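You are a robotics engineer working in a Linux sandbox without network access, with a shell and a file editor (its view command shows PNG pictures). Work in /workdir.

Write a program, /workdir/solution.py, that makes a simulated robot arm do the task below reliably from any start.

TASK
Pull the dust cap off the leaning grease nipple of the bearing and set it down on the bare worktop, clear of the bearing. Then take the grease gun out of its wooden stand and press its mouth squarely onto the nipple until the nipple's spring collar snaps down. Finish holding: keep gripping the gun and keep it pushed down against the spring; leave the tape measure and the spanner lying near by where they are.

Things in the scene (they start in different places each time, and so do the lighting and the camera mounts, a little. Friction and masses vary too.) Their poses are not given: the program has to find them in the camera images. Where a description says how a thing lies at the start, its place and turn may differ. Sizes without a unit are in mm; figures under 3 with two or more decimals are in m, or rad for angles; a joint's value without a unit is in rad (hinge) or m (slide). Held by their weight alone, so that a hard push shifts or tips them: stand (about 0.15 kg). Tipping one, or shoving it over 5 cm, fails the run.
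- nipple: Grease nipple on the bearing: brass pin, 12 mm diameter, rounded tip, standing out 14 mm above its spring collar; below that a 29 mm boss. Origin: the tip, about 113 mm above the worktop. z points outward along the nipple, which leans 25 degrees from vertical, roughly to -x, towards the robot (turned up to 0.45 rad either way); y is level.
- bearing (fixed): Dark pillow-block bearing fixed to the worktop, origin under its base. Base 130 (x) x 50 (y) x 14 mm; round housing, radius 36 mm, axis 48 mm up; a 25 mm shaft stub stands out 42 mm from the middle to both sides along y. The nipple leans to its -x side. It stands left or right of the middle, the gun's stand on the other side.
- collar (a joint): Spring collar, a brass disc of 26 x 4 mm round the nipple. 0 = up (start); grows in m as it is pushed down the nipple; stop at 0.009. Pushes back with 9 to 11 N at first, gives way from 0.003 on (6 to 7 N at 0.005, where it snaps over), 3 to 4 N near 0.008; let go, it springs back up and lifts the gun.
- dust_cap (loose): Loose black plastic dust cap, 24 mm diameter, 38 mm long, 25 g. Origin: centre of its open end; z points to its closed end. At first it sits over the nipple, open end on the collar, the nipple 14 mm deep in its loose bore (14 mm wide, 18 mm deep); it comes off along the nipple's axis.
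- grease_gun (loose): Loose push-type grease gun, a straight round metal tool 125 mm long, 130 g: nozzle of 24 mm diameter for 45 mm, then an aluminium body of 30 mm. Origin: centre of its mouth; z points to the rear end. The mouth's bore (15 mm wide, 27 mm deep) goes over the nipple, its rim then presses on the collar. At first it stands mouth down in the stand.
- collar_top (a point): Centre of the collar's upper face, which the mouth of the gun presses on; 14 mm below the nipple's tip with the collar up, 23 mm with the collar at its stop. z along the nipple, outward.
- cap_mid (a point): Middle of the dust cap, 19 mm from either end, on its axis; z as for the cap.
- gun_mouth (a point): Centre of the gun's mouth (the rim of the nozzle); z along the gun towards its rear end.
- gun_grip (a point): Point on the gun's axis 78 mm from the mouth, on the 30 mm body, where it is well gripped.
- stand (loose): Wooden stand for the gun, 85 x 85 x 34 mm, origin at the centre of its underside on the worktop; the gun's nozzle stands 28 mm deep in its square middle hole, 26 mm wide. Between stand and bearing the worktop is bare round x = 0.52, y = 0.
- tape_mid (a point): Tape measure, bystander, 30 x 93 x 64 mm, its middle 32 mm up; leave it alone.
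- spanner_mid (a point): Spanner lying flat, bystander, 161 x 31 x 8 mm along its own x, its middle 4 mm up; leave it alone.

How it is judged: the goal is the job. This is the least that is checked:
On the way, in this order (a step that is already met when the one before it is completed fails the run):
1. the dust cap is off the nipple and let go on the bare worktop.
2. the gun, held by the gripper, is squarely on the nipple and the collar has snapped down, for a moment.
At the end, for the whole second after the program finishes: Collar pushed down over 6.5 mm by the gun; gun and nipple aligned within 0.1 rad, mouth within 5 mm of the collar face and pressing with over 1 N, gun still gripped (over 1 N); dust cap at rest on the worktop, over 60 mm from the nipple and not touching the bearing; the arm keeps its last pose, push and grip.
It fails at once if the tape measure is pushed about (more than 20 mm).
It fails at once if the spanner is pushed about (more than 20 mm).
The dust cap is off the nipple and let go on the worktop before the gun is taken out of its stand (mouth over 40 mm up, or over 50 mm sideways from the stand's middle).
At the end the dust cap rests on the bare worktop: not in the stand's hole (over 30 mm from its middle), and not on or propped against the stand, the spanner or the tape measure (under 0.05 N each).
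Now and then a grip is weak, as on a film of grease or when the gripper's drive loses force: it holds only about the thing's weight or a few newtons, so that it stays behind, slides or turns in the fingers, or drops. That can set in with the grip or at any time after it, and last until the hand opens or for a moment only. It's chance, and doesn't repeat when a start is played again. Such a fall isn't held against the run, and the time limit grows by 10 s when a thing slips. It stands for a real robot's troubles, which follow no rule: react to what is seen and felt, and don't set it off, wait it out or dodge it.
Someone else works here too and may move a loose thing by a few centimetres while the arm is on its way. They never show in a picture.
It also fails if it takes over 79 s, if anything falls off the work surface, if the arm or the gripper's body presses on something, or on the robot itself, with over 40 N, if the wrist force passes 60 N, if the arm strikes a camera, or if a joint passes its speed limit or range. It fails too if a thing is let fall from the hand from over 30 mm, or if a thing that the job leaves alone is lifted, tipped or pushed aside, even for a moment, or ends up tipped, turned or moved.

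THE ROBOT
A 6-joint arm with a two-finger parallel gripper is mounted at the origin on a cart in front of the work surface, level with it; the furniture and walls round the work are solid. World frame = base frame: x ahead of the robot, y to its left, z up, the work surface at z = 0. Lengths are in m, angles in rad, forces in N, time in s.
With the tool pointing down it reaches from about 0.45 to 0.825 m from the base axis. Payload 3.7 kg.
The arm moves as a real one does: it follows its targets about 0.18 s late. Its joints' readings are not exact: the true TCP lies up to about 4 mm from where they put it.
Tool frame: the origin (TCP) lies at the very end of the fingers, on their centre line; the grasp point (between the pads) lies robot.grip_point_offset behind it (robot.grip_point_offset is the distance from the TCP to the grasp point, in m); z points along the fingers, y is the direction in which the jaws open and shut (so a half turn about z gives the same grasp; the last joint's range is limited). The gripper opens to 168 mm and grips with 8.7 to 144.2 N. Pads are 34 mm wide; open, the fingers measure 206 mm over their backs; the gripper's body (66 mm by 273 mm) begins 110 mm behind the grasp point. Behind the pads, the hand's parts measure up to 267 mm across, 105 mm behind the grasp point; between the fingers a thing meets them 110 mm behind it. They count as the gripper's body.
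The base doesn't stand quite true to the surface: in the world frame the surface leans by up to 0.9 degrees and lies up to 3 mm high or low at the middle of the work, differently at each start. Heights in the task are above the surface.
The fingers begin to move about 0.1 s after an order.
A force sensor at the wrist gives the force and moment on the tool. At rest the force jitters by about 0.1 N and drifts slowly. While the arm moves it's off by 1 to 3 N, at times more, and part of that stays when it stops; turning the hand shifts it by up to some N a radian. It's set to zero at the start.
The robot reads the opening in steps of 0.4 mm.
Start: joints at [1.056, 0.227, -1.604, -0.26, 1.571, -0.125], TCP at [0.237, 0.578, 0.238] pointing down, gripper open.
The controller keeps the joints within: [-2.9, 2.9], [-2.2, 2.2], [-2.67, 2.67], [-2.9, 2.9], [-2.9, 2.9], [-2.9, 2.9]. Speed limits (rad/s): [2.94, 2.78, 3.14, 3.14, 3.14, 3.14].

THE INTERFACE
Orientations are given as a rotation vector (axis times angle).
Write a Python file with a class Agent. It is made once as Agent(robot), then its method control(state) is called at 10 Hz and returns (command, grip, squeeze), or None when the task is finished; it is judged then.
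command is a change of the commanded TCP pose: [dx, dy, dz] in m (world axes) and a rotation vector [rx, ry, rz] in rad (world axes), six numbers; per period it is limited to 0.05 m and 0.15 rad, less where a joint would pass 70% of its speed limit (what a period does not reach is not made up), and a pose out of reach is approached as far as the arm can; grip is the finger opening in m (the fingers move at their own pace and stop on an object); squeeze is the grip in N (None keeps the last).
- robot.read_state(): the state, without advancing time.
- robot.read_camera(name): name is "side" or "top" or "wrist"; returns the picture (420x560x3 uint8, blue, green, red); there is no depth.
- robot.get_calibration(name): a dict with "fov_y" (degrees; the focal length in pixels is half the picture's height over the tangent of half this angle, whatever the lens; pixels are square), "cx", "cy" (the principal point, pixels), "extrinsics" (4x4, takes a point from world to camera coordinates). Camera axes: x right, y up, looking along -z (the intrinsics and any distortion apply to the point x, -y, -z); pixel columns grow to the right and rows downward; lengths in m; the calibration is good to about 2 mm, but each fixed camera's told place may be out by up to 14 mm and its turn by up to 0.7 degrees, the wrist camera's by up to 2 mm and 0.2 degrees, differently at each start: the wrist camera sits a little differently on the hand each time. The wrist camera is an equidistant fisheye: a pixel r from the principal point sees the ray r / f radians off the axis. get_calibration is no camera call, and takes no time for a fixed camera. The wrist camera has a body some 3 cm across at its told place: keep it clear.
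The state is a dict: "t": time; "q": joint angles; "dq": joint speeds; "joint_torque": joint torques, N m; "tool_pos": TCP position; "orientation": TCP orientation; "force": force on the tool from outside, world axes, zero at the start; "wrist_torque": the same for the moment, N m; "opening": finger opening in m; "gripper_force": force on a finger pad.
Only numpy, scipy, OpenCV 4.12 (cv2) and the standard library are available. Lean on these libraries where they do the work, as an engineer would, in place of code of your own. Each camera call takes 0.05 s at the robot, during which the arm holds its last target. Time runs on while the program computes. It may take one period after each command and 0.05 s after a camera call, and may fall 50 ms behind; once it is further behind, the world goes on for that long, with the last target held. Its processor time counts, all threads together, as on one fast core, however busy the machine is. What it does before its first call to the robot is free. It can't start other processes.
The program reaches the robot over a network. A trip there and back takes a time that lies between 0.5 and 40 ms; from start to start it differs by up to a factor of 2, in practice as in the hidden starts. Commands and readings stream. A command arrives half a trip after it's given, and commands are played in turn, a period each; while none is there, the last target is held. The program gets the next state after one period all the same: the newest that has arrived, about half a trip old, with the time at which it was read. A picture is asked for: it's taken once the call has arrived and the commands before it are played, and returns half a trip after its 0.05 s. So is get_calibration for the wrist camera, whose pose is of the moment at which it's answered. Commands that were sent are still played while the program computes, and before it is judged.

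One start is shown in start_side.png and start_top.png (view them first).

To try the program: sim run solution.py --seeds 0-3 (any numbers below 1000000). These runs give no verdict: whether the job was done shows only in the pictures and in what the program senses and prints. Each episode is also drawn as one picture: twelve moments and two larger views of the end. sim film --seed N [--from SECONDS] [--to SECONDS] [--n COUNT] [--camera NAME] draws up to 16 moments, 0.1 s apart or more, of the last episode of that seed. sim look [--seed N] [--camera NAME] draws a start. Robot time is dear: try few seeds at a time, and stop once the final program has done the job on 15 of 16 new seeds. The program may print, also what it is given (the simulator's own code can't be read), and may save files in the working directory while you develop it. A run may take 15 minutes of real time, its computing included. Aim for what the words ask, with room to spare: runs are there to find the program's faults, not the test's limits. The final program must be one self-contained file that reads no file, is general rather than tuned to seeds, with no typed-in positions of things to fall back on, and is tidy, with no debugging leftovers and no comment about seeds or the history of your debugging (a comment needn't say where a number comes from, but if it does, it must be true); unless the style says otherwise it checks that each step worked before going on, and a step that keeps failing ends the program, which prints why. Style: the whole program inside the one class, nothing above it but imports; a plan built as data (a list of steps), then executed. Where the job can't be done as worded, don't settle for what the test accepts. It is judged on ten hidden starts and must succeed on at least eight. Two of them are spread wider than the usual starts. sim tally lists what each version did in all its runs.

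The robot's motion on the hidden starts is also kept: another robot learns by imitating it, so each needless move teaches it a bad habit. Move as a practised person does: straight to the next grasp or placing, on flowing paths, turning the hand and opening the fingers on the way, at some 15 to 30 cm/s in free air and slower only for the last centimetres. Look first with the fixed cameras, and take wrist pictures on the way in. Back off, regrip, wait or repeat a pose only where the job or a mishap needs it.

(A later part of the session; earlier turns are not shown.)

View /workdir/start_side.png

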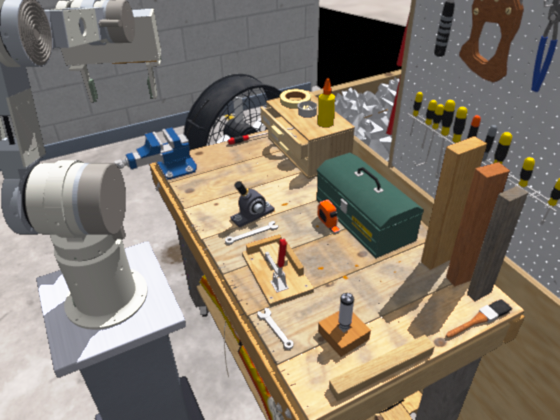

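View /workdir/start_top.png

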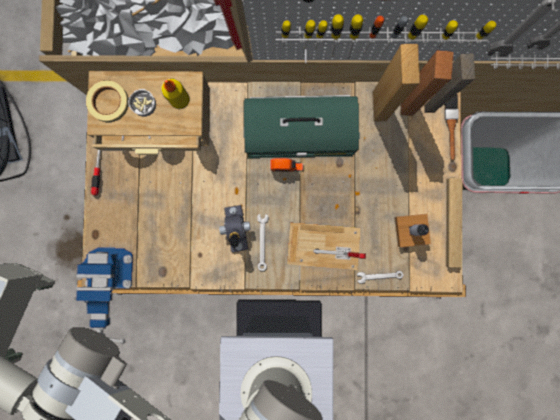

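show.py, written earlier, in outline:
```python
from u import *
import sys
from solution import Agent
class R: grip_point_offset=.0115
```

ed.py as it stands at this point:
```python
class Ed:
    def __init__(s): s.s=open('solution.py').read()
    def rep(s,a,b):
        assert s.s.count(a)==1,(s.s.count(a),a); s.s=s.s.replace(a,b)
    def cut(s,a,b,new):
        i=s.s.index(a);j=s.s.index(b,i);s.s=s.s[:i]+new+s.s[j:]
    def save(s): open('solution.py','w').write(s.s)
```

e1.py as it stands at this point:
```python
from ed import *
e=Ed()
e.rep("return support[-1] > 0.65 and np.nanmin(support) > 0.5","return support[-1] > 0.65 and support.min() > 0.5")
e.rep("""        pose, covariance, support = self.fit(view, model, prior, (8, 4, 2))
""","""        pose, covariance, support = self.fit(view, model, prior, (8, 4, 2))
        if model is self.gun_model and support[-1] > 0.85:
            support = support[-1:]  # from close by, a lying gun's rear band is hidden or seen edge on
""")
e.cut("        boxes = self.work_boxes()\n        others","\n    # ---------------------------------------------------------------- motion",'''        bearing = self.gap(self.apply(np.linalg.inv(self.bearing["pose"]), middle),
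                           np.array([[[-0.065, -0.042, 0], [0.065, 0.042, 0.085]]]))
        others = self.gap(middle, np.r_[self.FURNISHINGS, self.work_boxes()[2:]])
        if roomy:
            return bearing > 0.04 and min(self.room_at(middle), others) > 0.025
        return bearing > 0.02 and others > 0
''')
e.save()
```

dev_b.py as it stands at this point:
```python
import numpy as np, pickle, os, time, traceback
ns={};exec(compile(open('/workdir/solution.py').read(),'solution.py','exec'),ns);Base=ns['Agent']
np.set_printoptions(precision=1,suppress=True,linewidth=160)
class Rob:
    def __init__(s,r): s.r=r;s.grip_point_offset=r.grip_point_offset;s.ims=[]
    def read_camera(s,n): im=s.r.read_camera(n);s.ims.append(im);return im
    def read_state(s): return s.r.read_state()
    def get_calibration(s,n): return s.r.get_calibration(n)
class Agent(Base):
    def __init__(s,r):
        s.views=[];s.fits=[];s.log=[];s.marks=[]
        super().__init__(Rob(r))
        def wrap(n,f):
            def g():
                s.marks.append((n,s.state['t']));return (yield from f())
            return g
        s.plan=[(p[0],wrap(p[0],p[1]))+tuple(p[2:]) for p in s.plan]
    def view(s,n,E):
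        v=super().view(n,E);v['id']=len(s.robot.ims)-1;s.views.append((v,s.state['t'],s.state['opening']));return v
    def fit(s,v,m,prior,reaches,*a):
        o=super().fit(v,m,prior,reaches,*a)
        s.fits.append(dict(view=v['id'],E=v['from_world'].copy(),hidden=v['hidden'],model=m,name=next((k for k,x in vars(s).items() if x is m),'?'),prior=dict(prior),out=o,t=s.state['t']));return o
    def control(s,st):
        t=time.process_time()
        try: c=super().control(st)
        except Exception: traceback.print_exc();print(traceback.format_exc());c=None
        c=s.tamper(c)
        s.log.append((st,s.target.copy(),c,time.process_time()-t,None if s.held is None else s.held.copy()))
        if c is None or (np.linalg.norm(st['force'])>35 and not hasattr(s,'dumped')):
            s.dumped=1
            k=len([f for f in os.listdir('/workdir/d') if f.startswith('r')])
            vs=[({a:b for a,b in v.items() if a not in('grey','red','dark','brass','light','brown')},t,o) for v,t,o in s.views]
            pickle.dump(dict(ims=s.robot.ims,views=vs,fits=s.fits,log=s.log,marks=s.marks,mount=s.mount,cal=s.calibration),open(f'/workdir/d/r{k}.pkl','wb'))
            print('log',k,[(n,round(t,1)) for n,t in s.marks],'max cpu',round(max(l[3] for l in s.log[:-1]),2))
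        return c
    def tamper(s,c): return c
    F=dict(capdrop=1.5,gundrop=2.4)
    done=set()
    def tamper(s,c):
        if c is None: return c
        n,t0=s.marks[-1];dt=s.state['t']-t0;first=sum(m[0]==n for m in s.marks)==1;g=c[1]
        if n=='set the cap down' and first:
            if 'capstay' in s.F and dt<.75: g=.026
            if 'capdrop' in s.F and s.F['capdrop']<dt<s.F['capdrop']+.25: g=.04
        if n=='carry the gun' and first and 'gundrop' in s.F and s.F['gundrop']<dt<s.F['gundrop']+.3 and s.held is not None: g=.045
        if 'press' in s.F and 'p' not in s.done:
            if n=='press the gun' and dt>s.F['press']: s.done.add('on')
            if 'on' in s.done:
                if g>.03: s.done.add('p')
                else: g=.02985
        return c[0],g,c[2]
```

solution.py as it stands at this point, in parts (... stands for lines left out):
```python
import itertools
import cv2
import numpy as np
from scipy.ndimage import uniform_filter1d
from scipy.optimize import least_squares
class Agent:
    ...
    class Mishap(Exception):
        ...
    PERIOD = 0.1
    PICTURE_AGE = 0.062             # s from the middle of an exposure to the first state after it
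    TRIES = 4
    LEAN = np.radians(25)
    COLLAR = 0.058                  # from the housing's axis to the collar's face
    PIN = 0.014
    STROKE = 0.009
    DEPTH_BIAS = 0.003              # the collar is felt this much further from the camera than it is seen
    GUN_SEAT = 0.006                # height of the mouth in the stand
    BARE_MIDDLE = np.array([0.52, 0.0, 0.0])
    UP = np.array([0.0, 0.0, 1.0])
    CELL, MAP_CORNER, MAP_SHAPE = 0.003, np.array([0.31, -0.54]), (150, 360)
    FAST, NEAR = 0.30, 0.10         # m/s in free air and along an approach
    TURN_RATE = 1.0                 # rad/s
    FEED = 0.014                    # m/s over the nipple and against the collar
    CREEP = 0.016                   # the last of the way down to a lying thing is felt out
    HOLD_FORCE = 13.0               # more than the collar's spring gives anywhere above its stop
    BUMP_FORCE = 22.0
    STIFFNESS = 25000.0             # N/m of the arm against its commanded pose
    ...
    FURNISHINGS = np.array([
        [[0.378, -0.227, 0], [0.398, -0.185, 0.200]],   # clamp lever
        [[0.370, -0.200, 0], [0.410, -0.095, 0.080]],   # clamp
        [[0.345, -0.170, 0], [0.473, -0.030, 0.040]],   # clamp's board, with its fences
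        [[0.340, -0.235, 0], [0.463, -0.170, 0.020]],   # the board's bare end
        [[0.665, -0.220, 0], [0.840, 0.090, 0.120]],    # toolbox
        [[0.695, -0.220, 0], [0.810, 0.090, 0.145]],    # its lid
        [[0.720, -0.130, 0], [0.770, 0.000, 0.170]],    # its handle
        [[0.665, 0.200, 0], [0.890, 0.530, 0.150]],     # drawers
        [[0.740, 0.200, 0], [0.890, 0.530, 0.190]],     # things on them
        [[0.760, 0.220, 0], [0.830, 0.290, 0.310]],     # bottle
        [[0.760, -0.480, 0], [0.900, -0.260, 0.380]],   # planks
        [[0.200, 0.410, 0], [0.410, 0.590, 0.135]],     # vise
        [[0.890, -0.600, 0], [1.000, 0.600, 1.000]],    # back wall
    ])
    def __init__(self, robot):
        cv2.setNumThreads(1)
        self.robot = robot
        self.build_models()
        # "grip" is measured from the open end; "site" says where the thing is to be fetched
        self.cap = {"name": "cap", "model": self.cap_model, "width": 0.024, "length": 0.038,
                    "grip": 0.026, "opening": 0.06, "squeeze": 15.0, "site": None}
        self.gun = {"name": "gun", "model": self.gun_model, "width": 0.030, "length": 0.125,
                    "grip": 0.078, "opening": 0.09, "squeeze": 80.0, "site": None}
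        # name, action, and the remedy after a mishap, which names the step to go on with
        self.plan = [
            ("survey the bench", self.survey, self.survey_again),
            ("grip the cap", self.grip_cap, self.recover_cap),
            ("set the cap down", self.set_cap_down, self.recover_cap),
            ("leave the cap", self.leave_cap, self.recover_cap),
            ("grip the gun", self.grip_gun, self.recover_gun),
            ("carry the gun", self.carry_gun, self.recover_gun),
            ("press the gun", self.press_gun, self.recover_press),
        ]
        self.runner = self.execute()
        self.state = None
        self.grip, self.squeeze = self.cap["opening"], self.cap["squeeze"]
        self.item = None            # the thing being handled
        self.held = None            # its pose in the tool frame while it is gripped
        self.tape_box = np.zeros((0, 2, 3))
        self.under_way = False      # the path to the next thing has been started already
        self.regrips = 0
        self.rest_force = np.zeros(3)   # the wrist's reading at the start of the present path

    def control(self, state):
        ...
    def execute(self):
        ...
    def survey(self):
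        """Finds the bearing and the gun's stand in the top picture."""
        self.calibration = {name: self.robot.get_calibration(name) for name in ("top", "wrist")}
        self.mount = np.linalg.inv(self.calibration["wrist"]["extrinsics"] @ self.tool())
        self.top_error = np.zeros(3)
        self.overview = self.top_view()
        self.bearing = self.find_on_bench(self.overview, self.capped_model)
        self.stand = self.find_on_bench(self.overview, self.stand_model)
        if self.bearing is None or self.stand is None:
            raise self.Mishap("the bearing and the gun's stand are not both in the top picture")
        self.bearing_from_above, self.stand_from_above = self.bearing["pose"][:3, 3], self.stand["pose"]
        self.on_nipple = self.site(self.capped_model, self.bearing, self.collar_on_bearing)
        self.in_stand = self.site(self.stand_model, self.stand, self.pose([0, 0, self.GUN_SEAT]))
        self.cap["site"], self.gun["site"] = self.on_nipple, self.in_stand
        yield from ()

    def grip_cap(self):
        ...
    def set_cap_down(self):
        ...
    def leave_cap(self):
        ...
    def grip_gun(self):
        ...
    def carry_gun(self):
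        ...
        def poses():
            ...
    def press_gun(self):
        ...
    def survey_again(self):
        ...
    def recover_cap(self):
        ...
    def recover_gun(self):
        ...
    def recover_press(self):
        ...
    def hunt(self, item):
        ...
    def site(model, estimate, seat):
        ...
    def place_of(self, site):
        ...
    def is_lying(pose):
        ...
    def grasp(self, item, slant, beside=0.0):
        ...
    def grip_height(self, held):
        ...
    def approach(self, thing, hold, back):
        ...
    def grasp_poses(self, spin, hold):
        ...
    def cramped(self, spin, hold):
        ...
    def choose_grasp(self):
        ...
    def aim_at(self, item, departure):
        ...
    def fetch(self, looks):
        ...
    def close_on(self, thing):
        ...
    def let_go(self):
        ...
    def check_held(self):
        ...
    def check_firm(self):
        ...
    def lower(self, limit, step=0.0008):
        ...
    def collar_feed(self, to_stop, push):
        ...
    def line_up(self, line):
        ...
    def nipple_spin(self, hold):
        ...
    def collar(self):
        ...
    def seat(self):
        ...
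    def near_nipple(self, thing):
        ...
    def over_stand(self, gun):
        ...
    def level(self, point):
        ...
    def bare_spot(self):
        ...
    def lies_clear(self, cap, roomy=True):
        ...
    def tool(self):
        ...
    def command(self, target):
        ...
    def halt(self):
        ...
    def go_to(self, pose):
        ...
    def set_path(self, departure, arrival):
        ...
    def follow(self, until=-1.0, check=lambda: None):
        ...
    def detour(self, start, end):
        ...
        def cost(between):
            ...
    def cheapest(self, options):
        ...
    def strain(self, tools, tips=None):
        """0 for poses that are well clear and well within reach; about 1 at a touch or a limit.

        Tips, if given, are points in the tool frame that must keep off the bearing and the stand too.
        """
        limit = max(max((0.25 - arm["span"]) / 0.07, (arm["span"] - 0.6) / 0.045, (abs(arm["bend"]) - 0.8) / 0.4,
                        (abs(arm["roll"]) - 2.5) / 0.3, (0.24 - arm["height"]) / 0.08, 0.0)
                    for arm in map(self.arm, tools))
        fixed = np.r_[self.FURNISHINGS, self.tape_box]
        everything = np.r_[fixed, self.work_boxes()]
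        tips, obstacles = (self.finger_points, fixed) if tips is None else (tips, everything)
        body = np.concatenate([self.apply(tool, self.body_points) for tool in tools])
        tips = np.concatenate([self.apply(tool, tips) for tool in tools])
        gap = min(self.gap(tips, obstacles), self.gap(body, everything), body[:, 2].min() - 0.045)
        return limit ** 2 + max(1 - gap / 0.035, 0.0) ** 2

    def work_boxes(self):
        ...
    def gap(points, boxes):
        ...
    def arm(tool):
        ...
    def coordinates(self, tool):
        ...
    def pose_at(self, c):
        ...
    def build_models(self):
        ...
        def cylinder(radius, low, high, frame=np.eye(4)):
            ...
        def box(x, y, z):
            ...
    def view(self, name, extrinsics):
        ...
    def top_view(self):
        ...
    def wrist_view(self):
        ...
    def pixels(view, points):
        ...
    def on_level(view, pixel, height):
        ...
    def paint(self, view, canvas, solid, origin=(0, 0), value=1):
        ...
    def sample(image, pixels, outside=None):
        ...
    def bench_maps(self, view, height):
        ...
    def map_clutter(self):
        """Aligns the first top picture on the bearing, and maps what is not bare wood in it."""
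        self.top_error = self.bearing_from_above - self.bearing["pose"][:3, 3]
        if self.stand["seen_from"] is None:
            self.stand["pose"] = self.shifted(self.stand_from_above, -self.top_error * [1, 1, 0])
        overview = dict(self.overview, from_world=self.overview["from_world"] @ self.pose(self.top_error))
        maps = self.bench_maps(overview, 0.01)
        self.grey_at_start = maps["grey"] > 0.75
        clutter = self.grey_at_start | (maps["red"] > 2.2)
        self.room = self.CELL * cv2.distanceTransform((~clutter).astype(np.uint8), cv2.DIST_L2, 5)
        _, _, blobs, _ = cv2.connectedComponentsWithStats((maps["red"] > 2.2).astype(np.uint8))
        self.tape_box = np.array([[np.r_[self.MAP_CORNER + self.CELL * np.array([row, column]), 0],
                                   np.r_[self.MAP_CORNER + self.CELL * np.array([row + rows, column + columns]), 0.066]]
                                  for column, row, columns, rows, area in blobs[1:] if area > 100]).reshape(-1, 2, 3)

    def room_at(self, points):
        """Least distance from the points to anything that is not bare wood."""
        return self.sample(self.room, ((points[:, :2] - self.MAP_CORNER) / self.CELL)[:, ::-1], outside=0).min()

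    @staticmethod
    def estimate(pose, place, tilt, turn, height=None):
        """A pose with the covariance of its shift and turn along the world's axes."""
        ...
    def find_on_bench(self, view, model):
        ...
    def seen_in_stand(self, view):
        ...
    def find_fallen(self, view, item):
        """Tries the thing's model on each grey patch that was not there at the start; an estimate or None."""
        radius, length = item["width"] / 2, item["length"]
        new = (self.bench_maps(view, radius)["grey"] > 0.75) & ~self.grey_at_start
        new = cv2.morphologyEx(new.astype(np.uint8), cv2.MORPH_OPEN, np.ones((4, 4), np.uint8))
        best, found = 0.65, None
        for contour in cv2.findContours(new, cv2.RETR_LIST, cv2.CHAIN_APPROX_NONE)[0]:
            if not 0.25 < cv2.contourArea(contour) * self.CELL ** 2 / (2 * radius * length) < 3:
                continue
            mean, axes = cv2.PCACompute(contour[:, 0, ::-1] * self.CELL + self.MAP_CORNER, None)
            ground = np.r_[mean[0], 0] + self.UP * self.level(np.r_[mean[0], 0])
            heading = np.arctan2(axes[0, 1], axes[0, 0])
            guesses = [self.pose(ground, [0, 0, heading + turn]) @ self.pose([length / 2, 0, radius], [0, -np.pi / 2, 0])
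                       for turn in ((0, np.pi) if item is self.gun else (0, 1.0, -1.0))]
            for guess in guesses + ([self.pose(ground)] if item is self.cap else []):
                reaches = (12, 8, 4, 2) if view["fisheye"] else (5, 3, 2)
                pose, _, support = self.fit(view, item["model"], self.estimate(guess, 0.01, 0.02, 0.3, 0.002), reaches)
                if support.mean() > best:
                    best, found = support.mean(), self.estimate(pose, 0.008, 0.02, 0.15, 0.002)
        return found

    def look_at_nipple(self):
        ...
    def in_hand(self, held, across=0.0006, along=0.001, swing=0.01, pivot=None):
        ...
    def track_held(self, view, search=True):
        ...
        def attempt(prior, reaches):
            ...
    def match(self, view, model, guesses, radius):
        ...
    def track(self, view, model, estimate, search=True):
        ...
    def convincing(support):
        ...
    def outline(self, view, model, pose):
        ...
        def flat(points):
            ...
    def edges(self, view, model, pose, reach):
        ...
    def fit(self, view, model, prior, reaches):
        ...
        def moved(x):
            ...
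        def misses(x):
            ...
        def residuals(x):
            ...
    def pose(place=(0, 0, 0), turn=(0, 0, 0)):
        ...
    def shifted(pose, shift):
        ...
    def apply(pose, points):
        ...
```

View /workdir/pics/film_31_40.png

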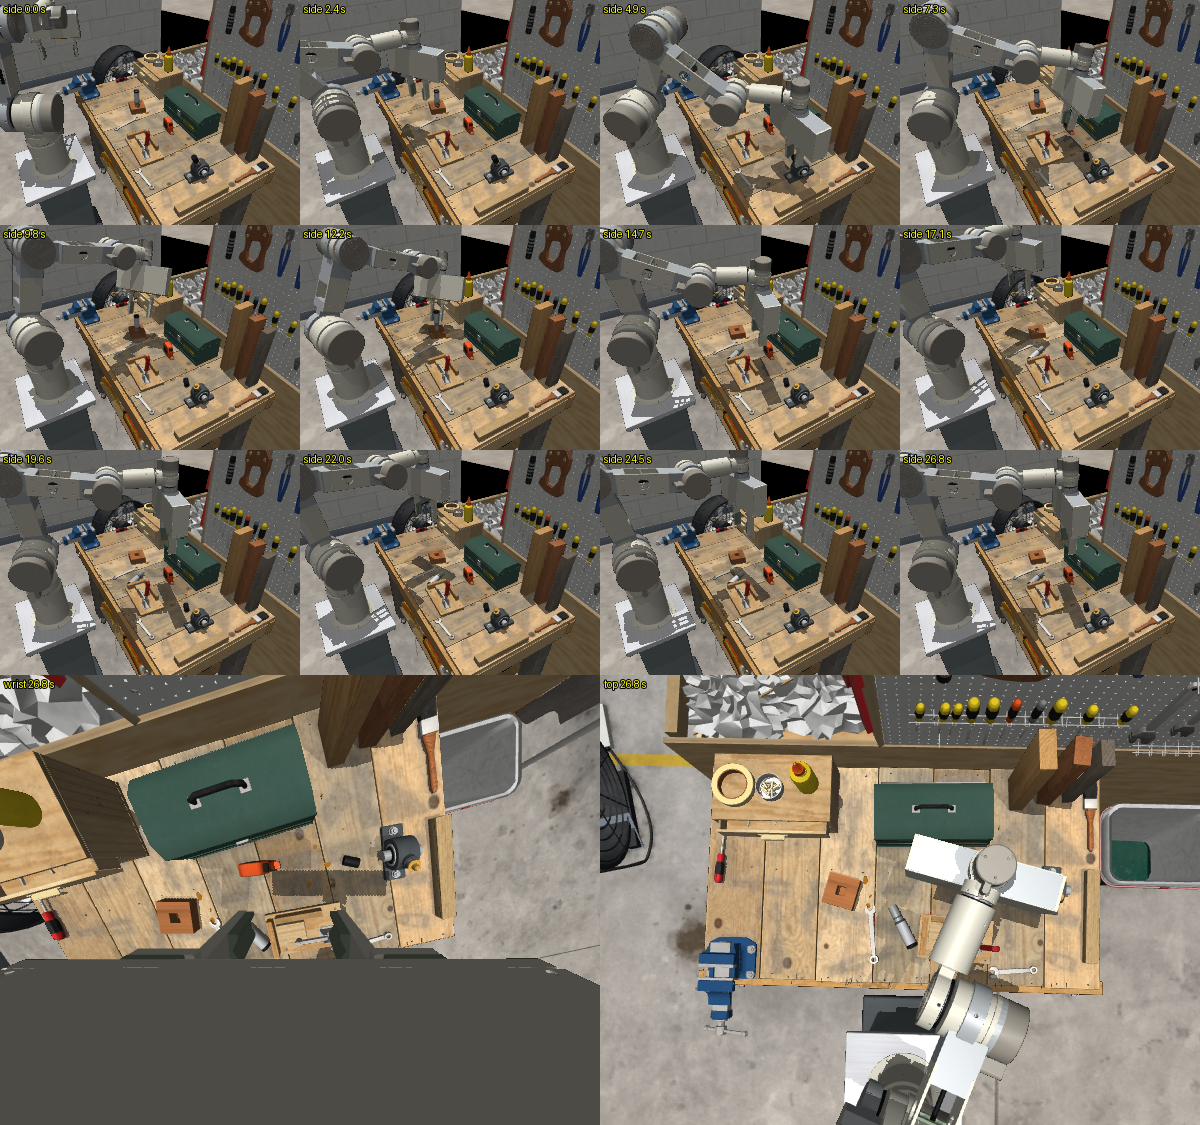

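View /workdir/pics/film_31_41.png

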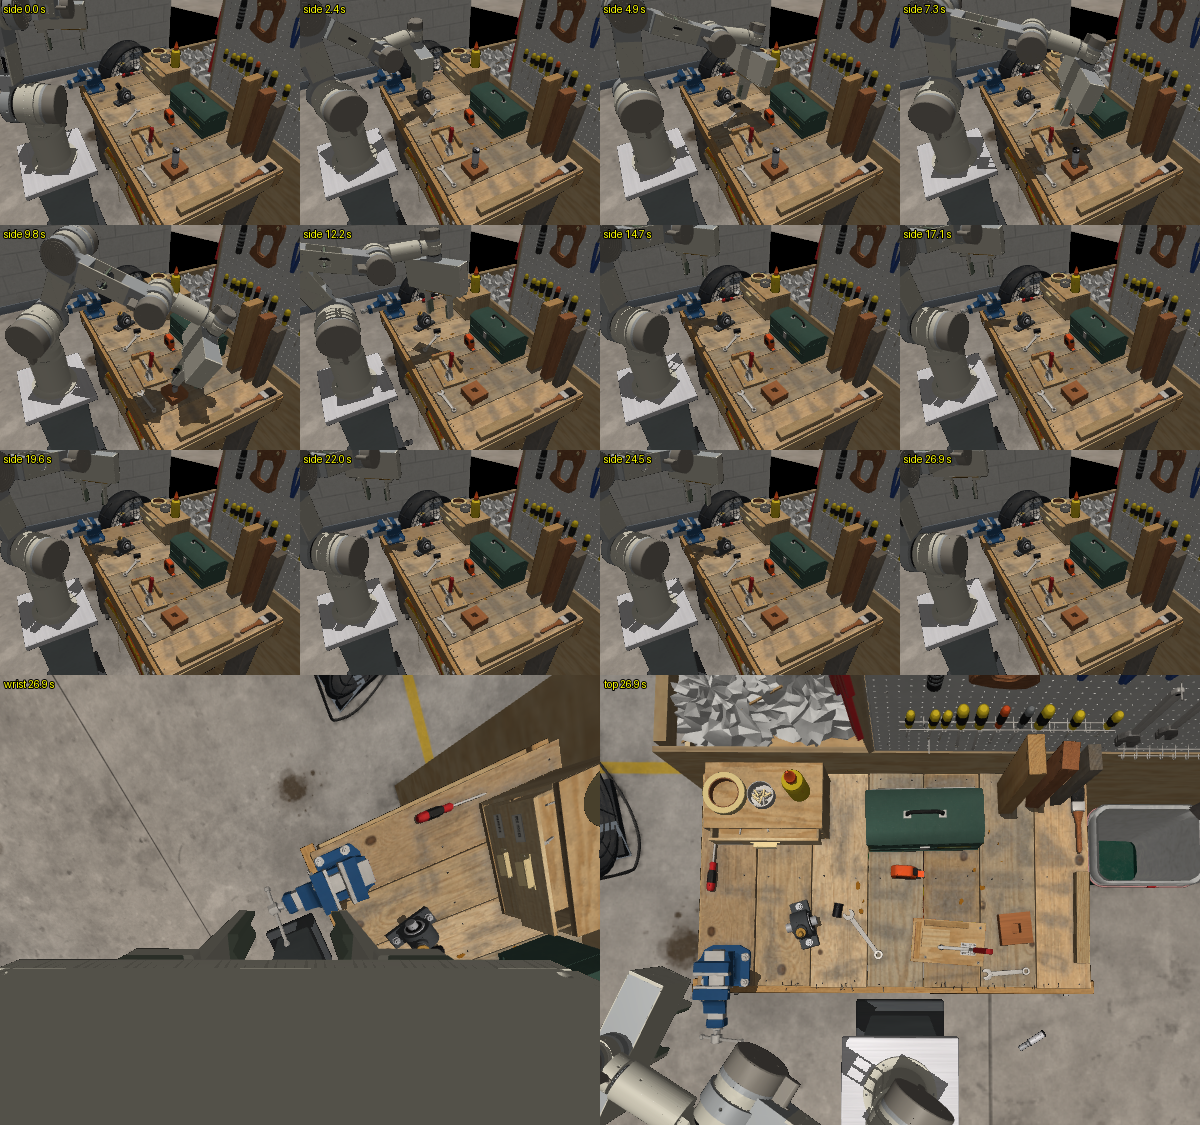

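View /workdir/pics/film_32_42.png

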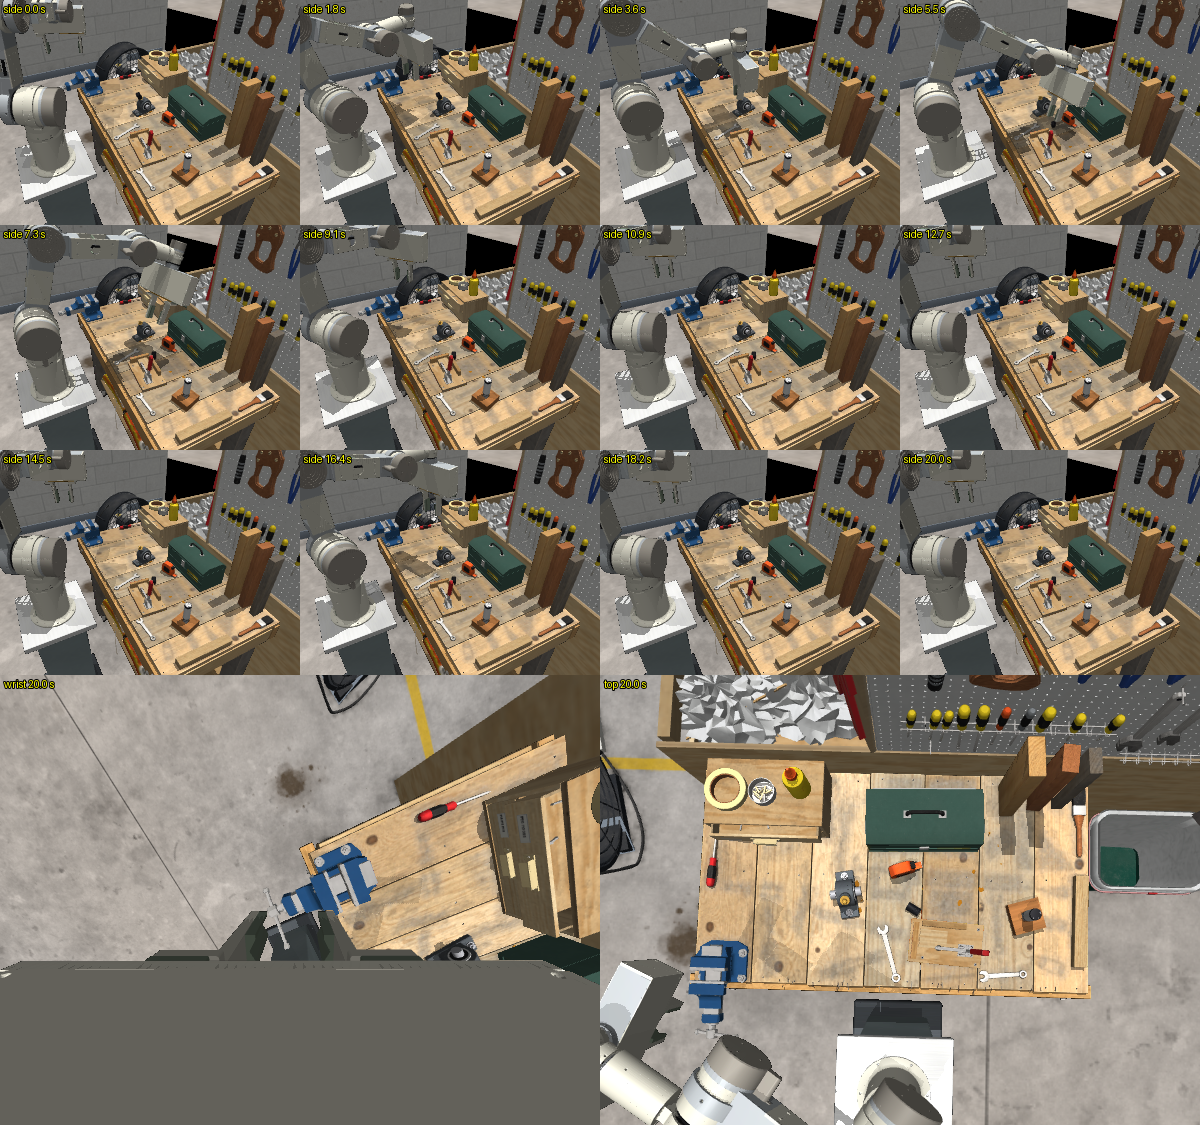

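```bash
cd /workdir && python3 - <<'E'
from show import *
d=load(27)
for f in d['fits']:
    if f['name']=='cap_model' or f['name']=='capped_model': print(f['view'],round(f['t'],1),f['name'],(f['out'][0][:3,3]*1e3).round(),f['out'][0][:3,2].round(2),f['out'][2].round(2))
print([(i,v['fisheye'],round(t,1)) for i,(v,t,o) in enumerate(d['views'])])
class RR:
    grip_point_offset=.0115
    def read_camera(s,n): return s.im
r=RR();a.robot=r;a.calibration=d['cal']
out=[]
ids=[0]+[i for i,(v,t,o) in enumerate(d['views']) if 5.7<t<11.5]
for i in ids:
    v=d['views'][i][0];r.im=d['ims'][i];w=a.view('wrist' if v['fisheye'] else 'top',np.eye(4));w.update(v)
    m=a.bench_maps(w,.012)
    g=np.clip(m['grey']/2,0,1)*255;k=np.clip(m['dark']/4,0,1)*255
    out.append(np.hstack([g,(m['grey']>.75)*255,k])[::-1].astype('uint8'))
cv2.imwrite('b.png',cv2.resize(np.vstack(out),None,fx=1.4,fy=1.4));print(ids)
d=load(26)
for f in d['fits']:
    if f['name']=='gun_model' and f['out'][2].mean()>.7: print(f['view'],round(f['t'],1),f['name'],(f['out'][0][:3,3]*1e3).round(),f['out'][0][:3,2].round(2),f['out'][2].round(2))
E
```

View /workdir/b.png

```text
0 0.0 capped_model [542. 138.   0.] [-0. -0.  1.] [0.56 1.  ]
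1 1.5 capped_model [536. 144.   1.] [-0.01 -0.    1.  ] [1. 1.]
2 2.0 capped_model [535. 145.   1.] [-0.01 -0.    1.  ] [1. 1.]
3 2.4 capped_model [534. 147.   3.] [-0.01 -0.01  1.  ] [1.   0.95]
4 7.1 cap_model [ 380. -205.   11.] [-0.88 -0.47  0.  ] [0.36]
4 7.1 cap_model [ 378. -178.   10.] [-0.15 -0.99  0.  ] [0.54]
4 7.1 cap_model [ 381. -219.   10.] [-0.58  0.81 -0.  ] [0.4]
4 7.1 cap_model [ 371. -207.   -2.] [ 0. -0.  1.] [0.38]
4 7.1 cap_model [ 350. -240.    9.] [ 0.09 -1.   -0.  ] [0.38]
4 7.1 cap_model [ 323. -262.    9.] [ 0.14 -0.99  0.  ] [0.28]
4 7.1 cap_model [ 339. -236.    9.] [-0.99  0.17 -0.  ] [0.59]
4 7.1 cap_model [ 319. -266.   -2.] [-0. -0.  1.] [0.26]
7 11.3 cap_model [701. 457.  18.] [-0.03 -1.    0.  ] [0.54]
7 11.3 cap_model [722. 431.  19.] [ 0.96 -0.26 -0.  ] [0.2]
7 11.3 cap_model [728. 433.  18.] [-0.98 -0.2  -0.  ] [0.24]
7 11.3 cap_model [714. 430.   6.] [-0. -0.  1.] [0.18]
7 11.3 cap_model [607. 126.  14.] [-0.99  0.12  0.  ] [0.35]
7 11.3 cap_model [594. 134.  15.] [-0.77 -0.64  0.  ] [0.59]
7 11.3 cap_model [590. 104.  15.] [-0.25  0.97  0.  ] [0.68]
7 11.3 cap_model [582. 134.   2.] [-0. -0.  1.] [0.32]
7 11.3 cap_model [374. 440.  16.] [-0.37 -0.93  0.  ] [0.18]
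7 11.3 cap_model [362. 440.  16.] [ 0.42 -0.91  0.  ] [0.14]
7 11.3 cap_model [388. 417.  15.] [-0.91 -0.42  0.  ] [0.29]
7 11.3 cap_model [383. 420.   4.] [ 0. -0.  1.] [0.09]
8 12.3 cap_model [700. 458.  18.] [ 0.02 -1.    0.  ] [0.54]
8 12.3 cap_model [721. 431.  19.] [ 0.9  -0.44 -0.  ] [0.19]
8 12.3 cap_model [724. 445.  18.] [-0.79 -0.61  0.  ] [0.27]
8 12.3 cap_model [714. 430.   6.] [-0. -0.  1.] [0.21]
8 12.3 cap_model [598. 122.  14.] [-1.  -0.1  0. ] [0.47]
8 12.3 cap_model [595. 133.  15.] [-0.75 -0.66  0.  ] [0.53]
8 12.3 cap_model [590. 104.  15.] [-0.24  0.97  0.  ] [0.67]
8 12.3 cap_model [584. 129.   3.] [-0.01 -0.    1.  ] [0.61]
8 12.3 cap_model [400. 445.  16.] [-0.18 -0.98 -0.  ] [0.21]
8 12.3 cap_model [362. 439.  16.] [ 0.41 -0.91  0.  ] [0.18]
8 12.3 cap_model [390. 397.  16.] [-1.    0.03 -0.  ] [0.46]
8 12.3 cap_model [389. 424.   4.] [ 0. -0.  1.] [0.26]
9 13.3 cap_model [701. 459.  18.] [ 0.01 -1.    0.  ] [0.51]
9 13.3 cap_model [722. 430.  19.] [ 0.87 -0.5   0.  ] [0.18]
9 13.3 cap_model [710. 445.  17.] [-0.49 -0.87  0.  ] [0.31]
9 13.3 cap_model [726. 424.   7.] [-0. -0.  1.] [0.21]
9 13.3 cap_model [607. 126.  15.] [-1.   -0.09  0.  ] [0.44]
9 13.3 cap_model [595. 133.  15.] [-0.75 -0.66  0.  ] [0.53]
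9 13.3 cap_model [590. 104.  15.] [-0.25  0.97  0.  ] [0.67]
9 13.3 cap_model [584. 129.   3.] [-0. -0.  1.] [0.61]
9 13.3 cap_model [400. 445.  16.] [-0.18 -0.98 -0.  ] [0.21]
9 13.3 cap_model [362. 439.  16.] [ 0.42 -0.91  0.  ] [0.18]
9 13.3 cap_model [390. 398.  16.] [-1.   -0.01  0.  ] [0.43]
9 13.3 cap_model [389. 424.   4.] [ 0. -0.  1.] [0.26]
10 14.2 cap_model [701. 462.  18.] [-0.01 -1.    0.  ] [0.49]
10 14.2 cap_model [703. 436.  19.] [ 0.91 -0.42  0.  ] [0.16]
10 14.2 cap_model [726. 443.  18.] [-0.88 -0.47 -0.  ] [0.22]
10 14.2 cap_model [726. 426.   7.] [-0. -0.  1.] [0.18]
10 14.2 cap_model [603. 128.  14.] [-0.99 -0.12  0.  ] [0.41]
10 14.2 cap_model [595. 134.  15.] [-0.78 -0.63  0.  ] [0.65]
10 14.2 cap_model [590. 104.  15.] [-0.27  0.96  0.  ] [0.63]
10 14.2 cap_model [584. 131.   2.] [-0.01 -0.    1.  ] [0.54]
10 14.2 cap_model [400. 445.  16.] [-0.18 -0.98 -0.  ] [0.21]
10 14.2 cap_model [362. 439.  16.] [ 0.42 -0.91  0.  ] [0.18]
10 14.2 cap_model [390. 398.  16.] [-1. -0.  0.] [0.43]
10 14.2 cap_model [388. 424.   4.] [-0. -0.  1.] [0.22]
11 16.4 cap_model [613. 469.  18.] [ 0.65 -0.76  0.  ] [0.24]
11 16.4 cap_model [594. 443.  18.] [1.   0.04 0.  ] [0.]
11 16.4 cap_model [620. 461.  18.] [-0.38 -0.92  0.  ] [0.]
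11 16.4 cap_model [613. 444.   6.] [0. 0. 1.] [0.]
[(0, False, 0.0), (1, True, 1.4), (2, True, 1.9), (3, True, 2.4), (4, True, 7.0), (5, False, 9.1), (6, False, 10.5), (7, True, 11.3), (8, True, 12.2), (9, True, 13.2), (10, True, 14.2), (11, False, 16.4), (12, False, 18.5)]
[0, 4, 5, 6, 7]
11 16.5 gun_model [495.  46.  10.] [-0.88 -0.48 -0.01] [1. 1.]
13 19.4 gun_model [495.  45.  10.] [-0.88 -0.48 -0.02] [1. 1.]
15 22.4 gun_model [495.  46.  10.] [-0.88 -0.48 -0.01] [1. 1.]
17 25.3 gun_model [495.  45.  10.] [-0.88 -0.48 -0.02] [1. 1.]
```

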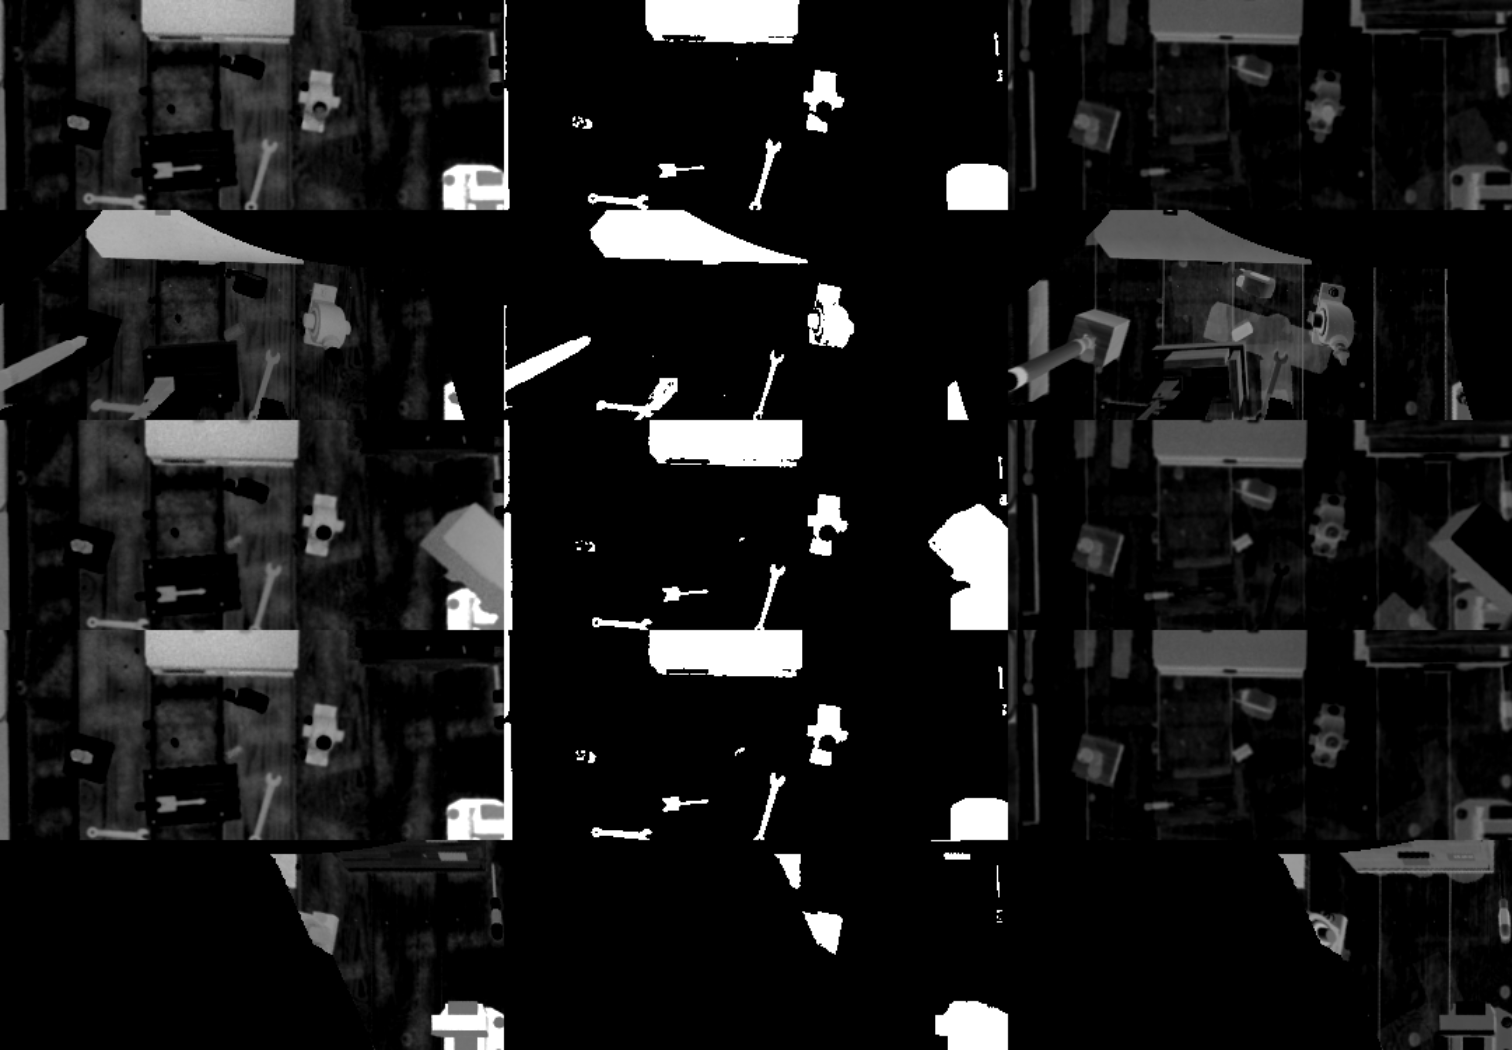

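```bash
cd /workdir && cat > e1.py <<'E'
from ed import *
e=Ed()
e.cut('        """Tries the thing\'s model on each grey patch',"        for contour in cv2.findContours",'''        """Tries the thing's model on each patch of its colour that is new; gives an estimate or None."""
        radius, length = item["width"] / 2, item["length"]
        maps = self.bench_maps(view, radius)
        patches = maps["grey"] > 0.75
        if item is self.cap:
            patches = cv2.morphologyEx(maps["dark"], cv2.MORPH_TOPHAT, np.ones((17, 17))) > 0.8
            patches &= (maps["grey"] > 0.15) & (maps["dark"] > 1.2)
        new = cv2.morphologyEx((patches & ~self.grey_at_start).astype(np.uint8), cv2.MORPH_OPEN, np.ones((4, 4)))
        best, found = 0.75, None
''')
e.save()
E
python3 e1.py; cat > tfall.py <<'E'
from show import *
import time
class RR:
    grip_point_offset=.0115
    def read_camera(s,n): return s.im
r=RR();a.robot=r
for k in map(int,sys.argv[1:]):
    d=load(k);a.calibration=d['cal']
    def V(i):
        v=d['views'][i][0];r.im=d['ims'][i];w=a.view('wrist' if v['fisheye'] else 'top',np.eye(4));w.update(v);return w
    fs=[f for f in d['fits'] if f['name']=='capped_model'];st=[f for f in d['fits'] if f['name']=='stand_model'][0]
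    a.overview=V(0);a.bearing={'pose':fs[-1]['out'][0]};a.bearing_from_above=fs[0]['out'][0][:3,3];a.stand={'seen_from':1,'pose':st['out'][0]};a.map_clutter()
    t0=[t for n,t in d['marks'] if n.startswith('set')][0]+1.2
    s=f'{k}: '
    for i,(v,t,o) in enumerate(d['views']):
        if t>t0 and (not v['fisheye'] or v['tool'][2,3]>.12):
            w=V(i);c=time.process_time();f=a.find_fallen(w,a.cap)
            s+=f"{i}{'w' if v['fisheye'] else 'T'}"+('-' if f is None else str((a.apply(f['pose'],np.array([0,0,.019]))[:2]*1e3).round().astype(int))+('s' if f['pose'][2,2]>.7 else ''))+' '
    print(s)
E
python3 tfall.py 14 15 16 17 18 19 20 21 22 24 25 26 27
```

```text
14: 5w[523   3]s 6w[516   8] 7w[517   8] 9w[522  -1]s 10w- 11w- 12w- 
15: 4w[ 353 -368] 6w[ 412 -333] 7w[524  -3]s 8w[523  -9] 10w[519   1]s 11w[520   8] 12w[520   0]s 13w- 
16: 5w[499  27] 6w[500  35] 7w[501  37] 9w[505  20]s 10w[509  14] 11w[510  10] 12w[507  18]s 
17: 5w[530   8] 6w[530  16] 7w- 9w[535   3]s 10w[537  -3]s 11w[538  -4]s 12w[538 -12] 
18: 5w[506  16]s 6w[583 510] 7w[588 515] 9w[681 422] 10w[660  17] 11w- 12w- 
19: 4w- 6w[523   1]s 7w[521   4]s 8w[519  -1] 10w[519   0]s 11w[522   4] 12w- 13w- 
20: 4w[ 610 -260] 5w[ 608 -263] 6w[588 517] 7w[588 520] 10w[ 610 -259] 11w[ 609 -261] 12w[ 611 -261] 13w[ 613 -260] 14w[ 613 -259] 15w[ 611 -259] 16w[ 610 -261] 17w[ 610 -261] 20w- 21T[ 611 -258] 22w[695 318]s 23w[614  20] 24w- 25w- 26T[ 611 -257] 27w- 28w[611  32] 29w- 
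21: 4w[ 554 -154] 5T[ 553 -149] 6w[583 518] 7w[583 518] 8w[578 519] 11w[ 554 -150] 12w[ 573 -158] 13w[ 582 -161] 14w[ 584 -158] 15w[ 582 -164] 19w[ 585 -153] 20w- 21w[ 584 -154] 
22: 4w[ 610 -260] 5w[ 608 -263] 6w[587 518] 7w[588 520] 10w[ 610 -259] 11w[ 609 -261] 12T[ 611 -257] 13w[ 611 -259] 14w[ 610 -259] 15w[ 610 -259] 
24: 4w[567 242] 5w[685 292]s 6w[561 248] 7w[629  21] 10w[588 519] 11w[566 241] 12w[564 246] 13w[562 248] 14w[565 246] 15w[697 344] 16T- 17T[564 241] 18w[566 244] 19w[564 244] 23w[587 516] 24w- 25w- 
25: 4w[494 173] 5w[491 179] 6w[491 181] 7w[491 185] 10w[494 172] 11T[494 173] 12T[494 173] 13w- 14T[494 173] 15T[494 173] 16w- 17T[494 173] 18T[494 173] 
26: 4w[ 551 -281] 5w[ 551 -283] 6w[ 550 -284] 7w- 10w[ 552 -281] 11T[ 552 -279] 12w[ 553 -284] 13T- 14w[ 552 -281] 15T[ 552 -279] 16w[ 553 -284] 17T- 
27: 4w[498 -39] 5T[495 -39] 6T[495 -39] 7w- 8w- 9w- 10w- 11T[495 -39] 12T[495 -39]
```

```bash
cd /workdir && cat > e1.py <<'E'
from ed import *
e=Ed()
e.rep("(patches & ~self.grey_at_start).astype(np.uint8)","(patches & (self.room > 0)).astype(np.uint8)")
e.rep("""        self.grey_at_start = maps["grey"] > 0.75
        clutter = self.grey_at_start | (maps["red"] > 2.2)
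""","""        clutter = (maps["grey"] > 0.75) | (maps["red"] > 2.2)
""")
e.rep("""            heading = np.arctan2(axes[0, 1], axes[0, 0])
            guesses = [self.pose(ground, [0, 0, heading + turn]) @ self.pose([length / 2, 0, radius], [0, -np.pi / 2, 0])
""","""            if abs(ground[1]) > 0.49 or self.gap(ground[None] + self.UP * 0.02, self.obstacles) < 0:
                continue
            heading = np.arctan2(axes[0, 1], axes[0, 0])
            lying = self.pose([length / 2, 0, radius], [0, -np.pi / 2, 0])
            guesses = [self.pose(ground, [0, 0, heading + turn]) @ lying
""")
e.rep("        self.tape_box = np.zeros((0, 2, 3))\n","        self.obstacles = self.FURNISHINGS   # the tape measure's box is added once it is seen\n")
e.cut("        self.tape_box = np.array([[","\n    def room_at",'''        tape = [[np.r_[self.MAP_CORNER + self.CELL * np.array([row, column]), 0],
                 np.r_[self.MAP_CORNER + self.CELL * np.array([row + rows, column + columns]), 0.066]]
                for column, row, columns, rows, area in blobs[1:] if area > 100]
        self.obstacles = np.r_[self.FURNISHINGS, np.reshape(tape, (-1, 2, 3))]
''')
e.rep("""        fixed = np.r_[self.FURNISHINGS, self.tape_box]
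        everything = np.r_[fixed, self.work_boxes()]
        tips, obstacles = (self.finger_points, fixed) if""","""        everything = np.r_[self.obstacles, self.work_boxes()]
        tips, obstacles = (self.finger_points, self.obstacles) if""")
e.save()
E
python3 e1.py; grep -n "tape_box\|grey_at_start" solution.py; python3 tfall.py 15 18 20 21 24 27; awk 'length>120{print FILENAME": "FNR": "length}' solution.py; python3 -m pyflakes solution.py 2>&1 | head; . ./mk.sh; mk b "dict(capdrop=1.5,gundrop=2.4)"; sim run dev_b.py --seeds 42
```

```text
15: 4w[ 353 -368] 6w[ 412 -333] 7w[524  -3]s 8w[523  -9] 10w[519   1]s 11w[520   8] 12w[520   0]s 13w- 
18: 5w[506  16]s 6w- 7w[ 581 -274] 9w[ 752 -321] 10w[660  17] 11w- 12w- 
20: 4w[ 610 -260] 5w[ 608 -263] 6w[576 186]s 7w- 10w[ 610 -259] 11w[ 609 -261] 12w[ 611 -261] 13w[ 613 -260] 14w[ 613 -259] 15w[ 611 -259] 16w[ 610 -261] 17w[ 610 -261] 20w- 21T[ 611 -258] 22w- 23w[695 140] 24w- 25w- 26T[ 611 -257] 27w- 28w[695 138] 29w- 
21: 4w[ 554 -154] 5T[ 553 -149] 6w[ 556 -156] 7w- 8w- 11w[ 554 -150] 12w[ 573 -158] 13w[ 582 -161] 14w[ 584 -158] 15w[ 582 -164] 19w[ 585 -153] 20w- 21w[ 584 -154] 
24: 4w[567 242] 5w[563 247] 6w[561 248] 7w- 10w[566 238] 11w[566 241] 12w[564 246] 13w[562 248] 14w[565 246] 15w- 16T- 17T[564 241] 18w[566 244] 19w[564 244] 23w- 24w- 25w- 
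27: 4w[498 -39] 5T[495 -39] 6T[495 -39] 7w- 8w- 9w- 10w- 11T[495 -39] 12T[495 -39] 
seed 42: ran (18.75 s, 1.06 s of it while the program computed)
  peaks (forces smoothed over 0.04 s; joint_speed as a share of its limit): {'wrist_N': 10.43, 'joint_speed': 0.38}
  printed:
    5.7 s, set the cap down: it slipped out of the fingers
    13.6 s, carry the gun: it slipped out of the fingers
    14.4 s, grip the gun: the gun lies where the hand has no room
    15.4 s, grip the gun: the gun lies where the hand has no room
    16.3 s, grip the gun: the gun lies where the hand has no room
    17.2 s, grip the gun: the gun lies where the hand has no room
    giving up: 'grip the gun' failed 4 times
    log 28 [('survey the bench', 0.0), ('grip the cap', 0.0), ('set the cap down', 3.6), ('grip the gun', 7.1), ('carry the gun', 10.3), ('grip the gun', 14.4), ('grip the gun', 15.4), ('grip the gun', 16.3), ('grip the gun', 17.2)] max cpu 0.3
seed 42 drawn, picture: /workdir/pics/film_33_42.png
1 run
```

```bash
cd /workdir && cat > tcr.py <<'E'
from show import *
class RR:
    grip_point_offset=.0115
    def read_camera(s,n): return s.im
r=RR();a.robot=r
def setup(k):
    d=load(k);a.calibration=d['cal']
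    def V(i):
        v=d['views'][i][0];r.im=d['ims'][i];w=a.view('wrist' if v['fisheye'] else 'top',np.eye(4));w.update(v);return w
    fs=[f for f in d['fits'] if f['name']=='capped_model'];st=[f for f in d['fits'] if f['name']=='stand_model']
    a.overview=V(0);a.bearing={'pose':fs[-1]['out'][0]};a.bearing_from_above=fs[0]['out'][0][:3,3];a.stand={'seen_from':1,'pose':st[0]['out'][0]};a.map_clutter()
    a.on_nipple={};a.in_stand={};a.target=d['log'][-1][1]
    g=[f for f in d['fits'] if f['name']=='gun_model' and f['out'][2].mean()>.8][-1]['out'][0]
    c=[f for f in d['fits'] if f['name']=='cap_model' and f['out'][2].mean()>.8];a.cap_put=c[-1]['out'][0]
    a.item=a.gun;a.gun['site']=a.site(a.gun_model,{'pose':g},np.eye(4));return d,g
if __name__=='__main__':
  for k in map(int,sys.argv[1:]):
    d,g=setup(k)
    print(k,'gun',g[:3,3].round(3),g[:3,2].round(2),'bearing',a.bearing['pose'][:2,3].round(3),'cap',a.cap_put[:2,3].round(3))
    cr=a.cramped;rows=[]
    def spy(sp,h):
        c=cr(sp,h);T=a.place_of(a.item['site'])@sp@np.linalg.inv(h);A=a.arm(T);ev=np.r_[a.obstacles,a.work_boxes()]
        rows.append((round(c,2),int(np.degrees(np.arccos(-h[2,2]))),{x:round(float(y),2) for x,y in A.items()},'body',round(a.gap(a.apply(T,a.body_points),ev),3),'tips',round(a.gap(a.apply(T,a.finger_points*[1,.75,1]),ev),3)));return c
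    a.cramped=spy;a.choose_grasp();a.cramped=cr
    for x in sorted(rows,key=lambda x:x[0])[:4]: print('  ',*x)
  cv2.imwrite('b.png',cv2.resize(d['ims'][-1],None,fx=2,fy=2))
E
python3 tcr.py 26 28
```

View /workdir/b.png

```text
26 gun [0.495 0.045 0.01 ] [-0.88 -0.48 -0.02] bearing [ 0.546 -0.384] cap [ 0.559 -0.264]
   1.95 90 {'span': 0.18, 'height': 0.31, 'bend': 0.01, 'roll': -0.97} body 0.062 tips -0.001
   1.97 90 {'span': 0.18, 'height': 0.31, 'bend': 0.01, 'roll': -0.67} body 0.048 tips -0.002
   1.98 90 {'span': 0.18, 'height': 0.31, 'bend': 0.01, 'roll': -0.37} body 0.035 tips -0.002
   2.52 90 {'span': 0.17, 'height': 0.31, 'bend': 0.01, 'roll': -1.0} body 0.047 tips -0.002
Traceback (most recent call last):
  File "/workdir/tcr.py", line 18, in <module>
    d,g=setup(k)
        ~~~~~^^^
  File "/workdir/tcr.py", line 14, in setup
    c=[f for f in d['fits'] if f['name']=='cap_model' and f['out'][2].mean()>.8];a.cap_put=c[-1]['out'][0]
                                                                                           ~^^^^
IndexError: list index out of range
```

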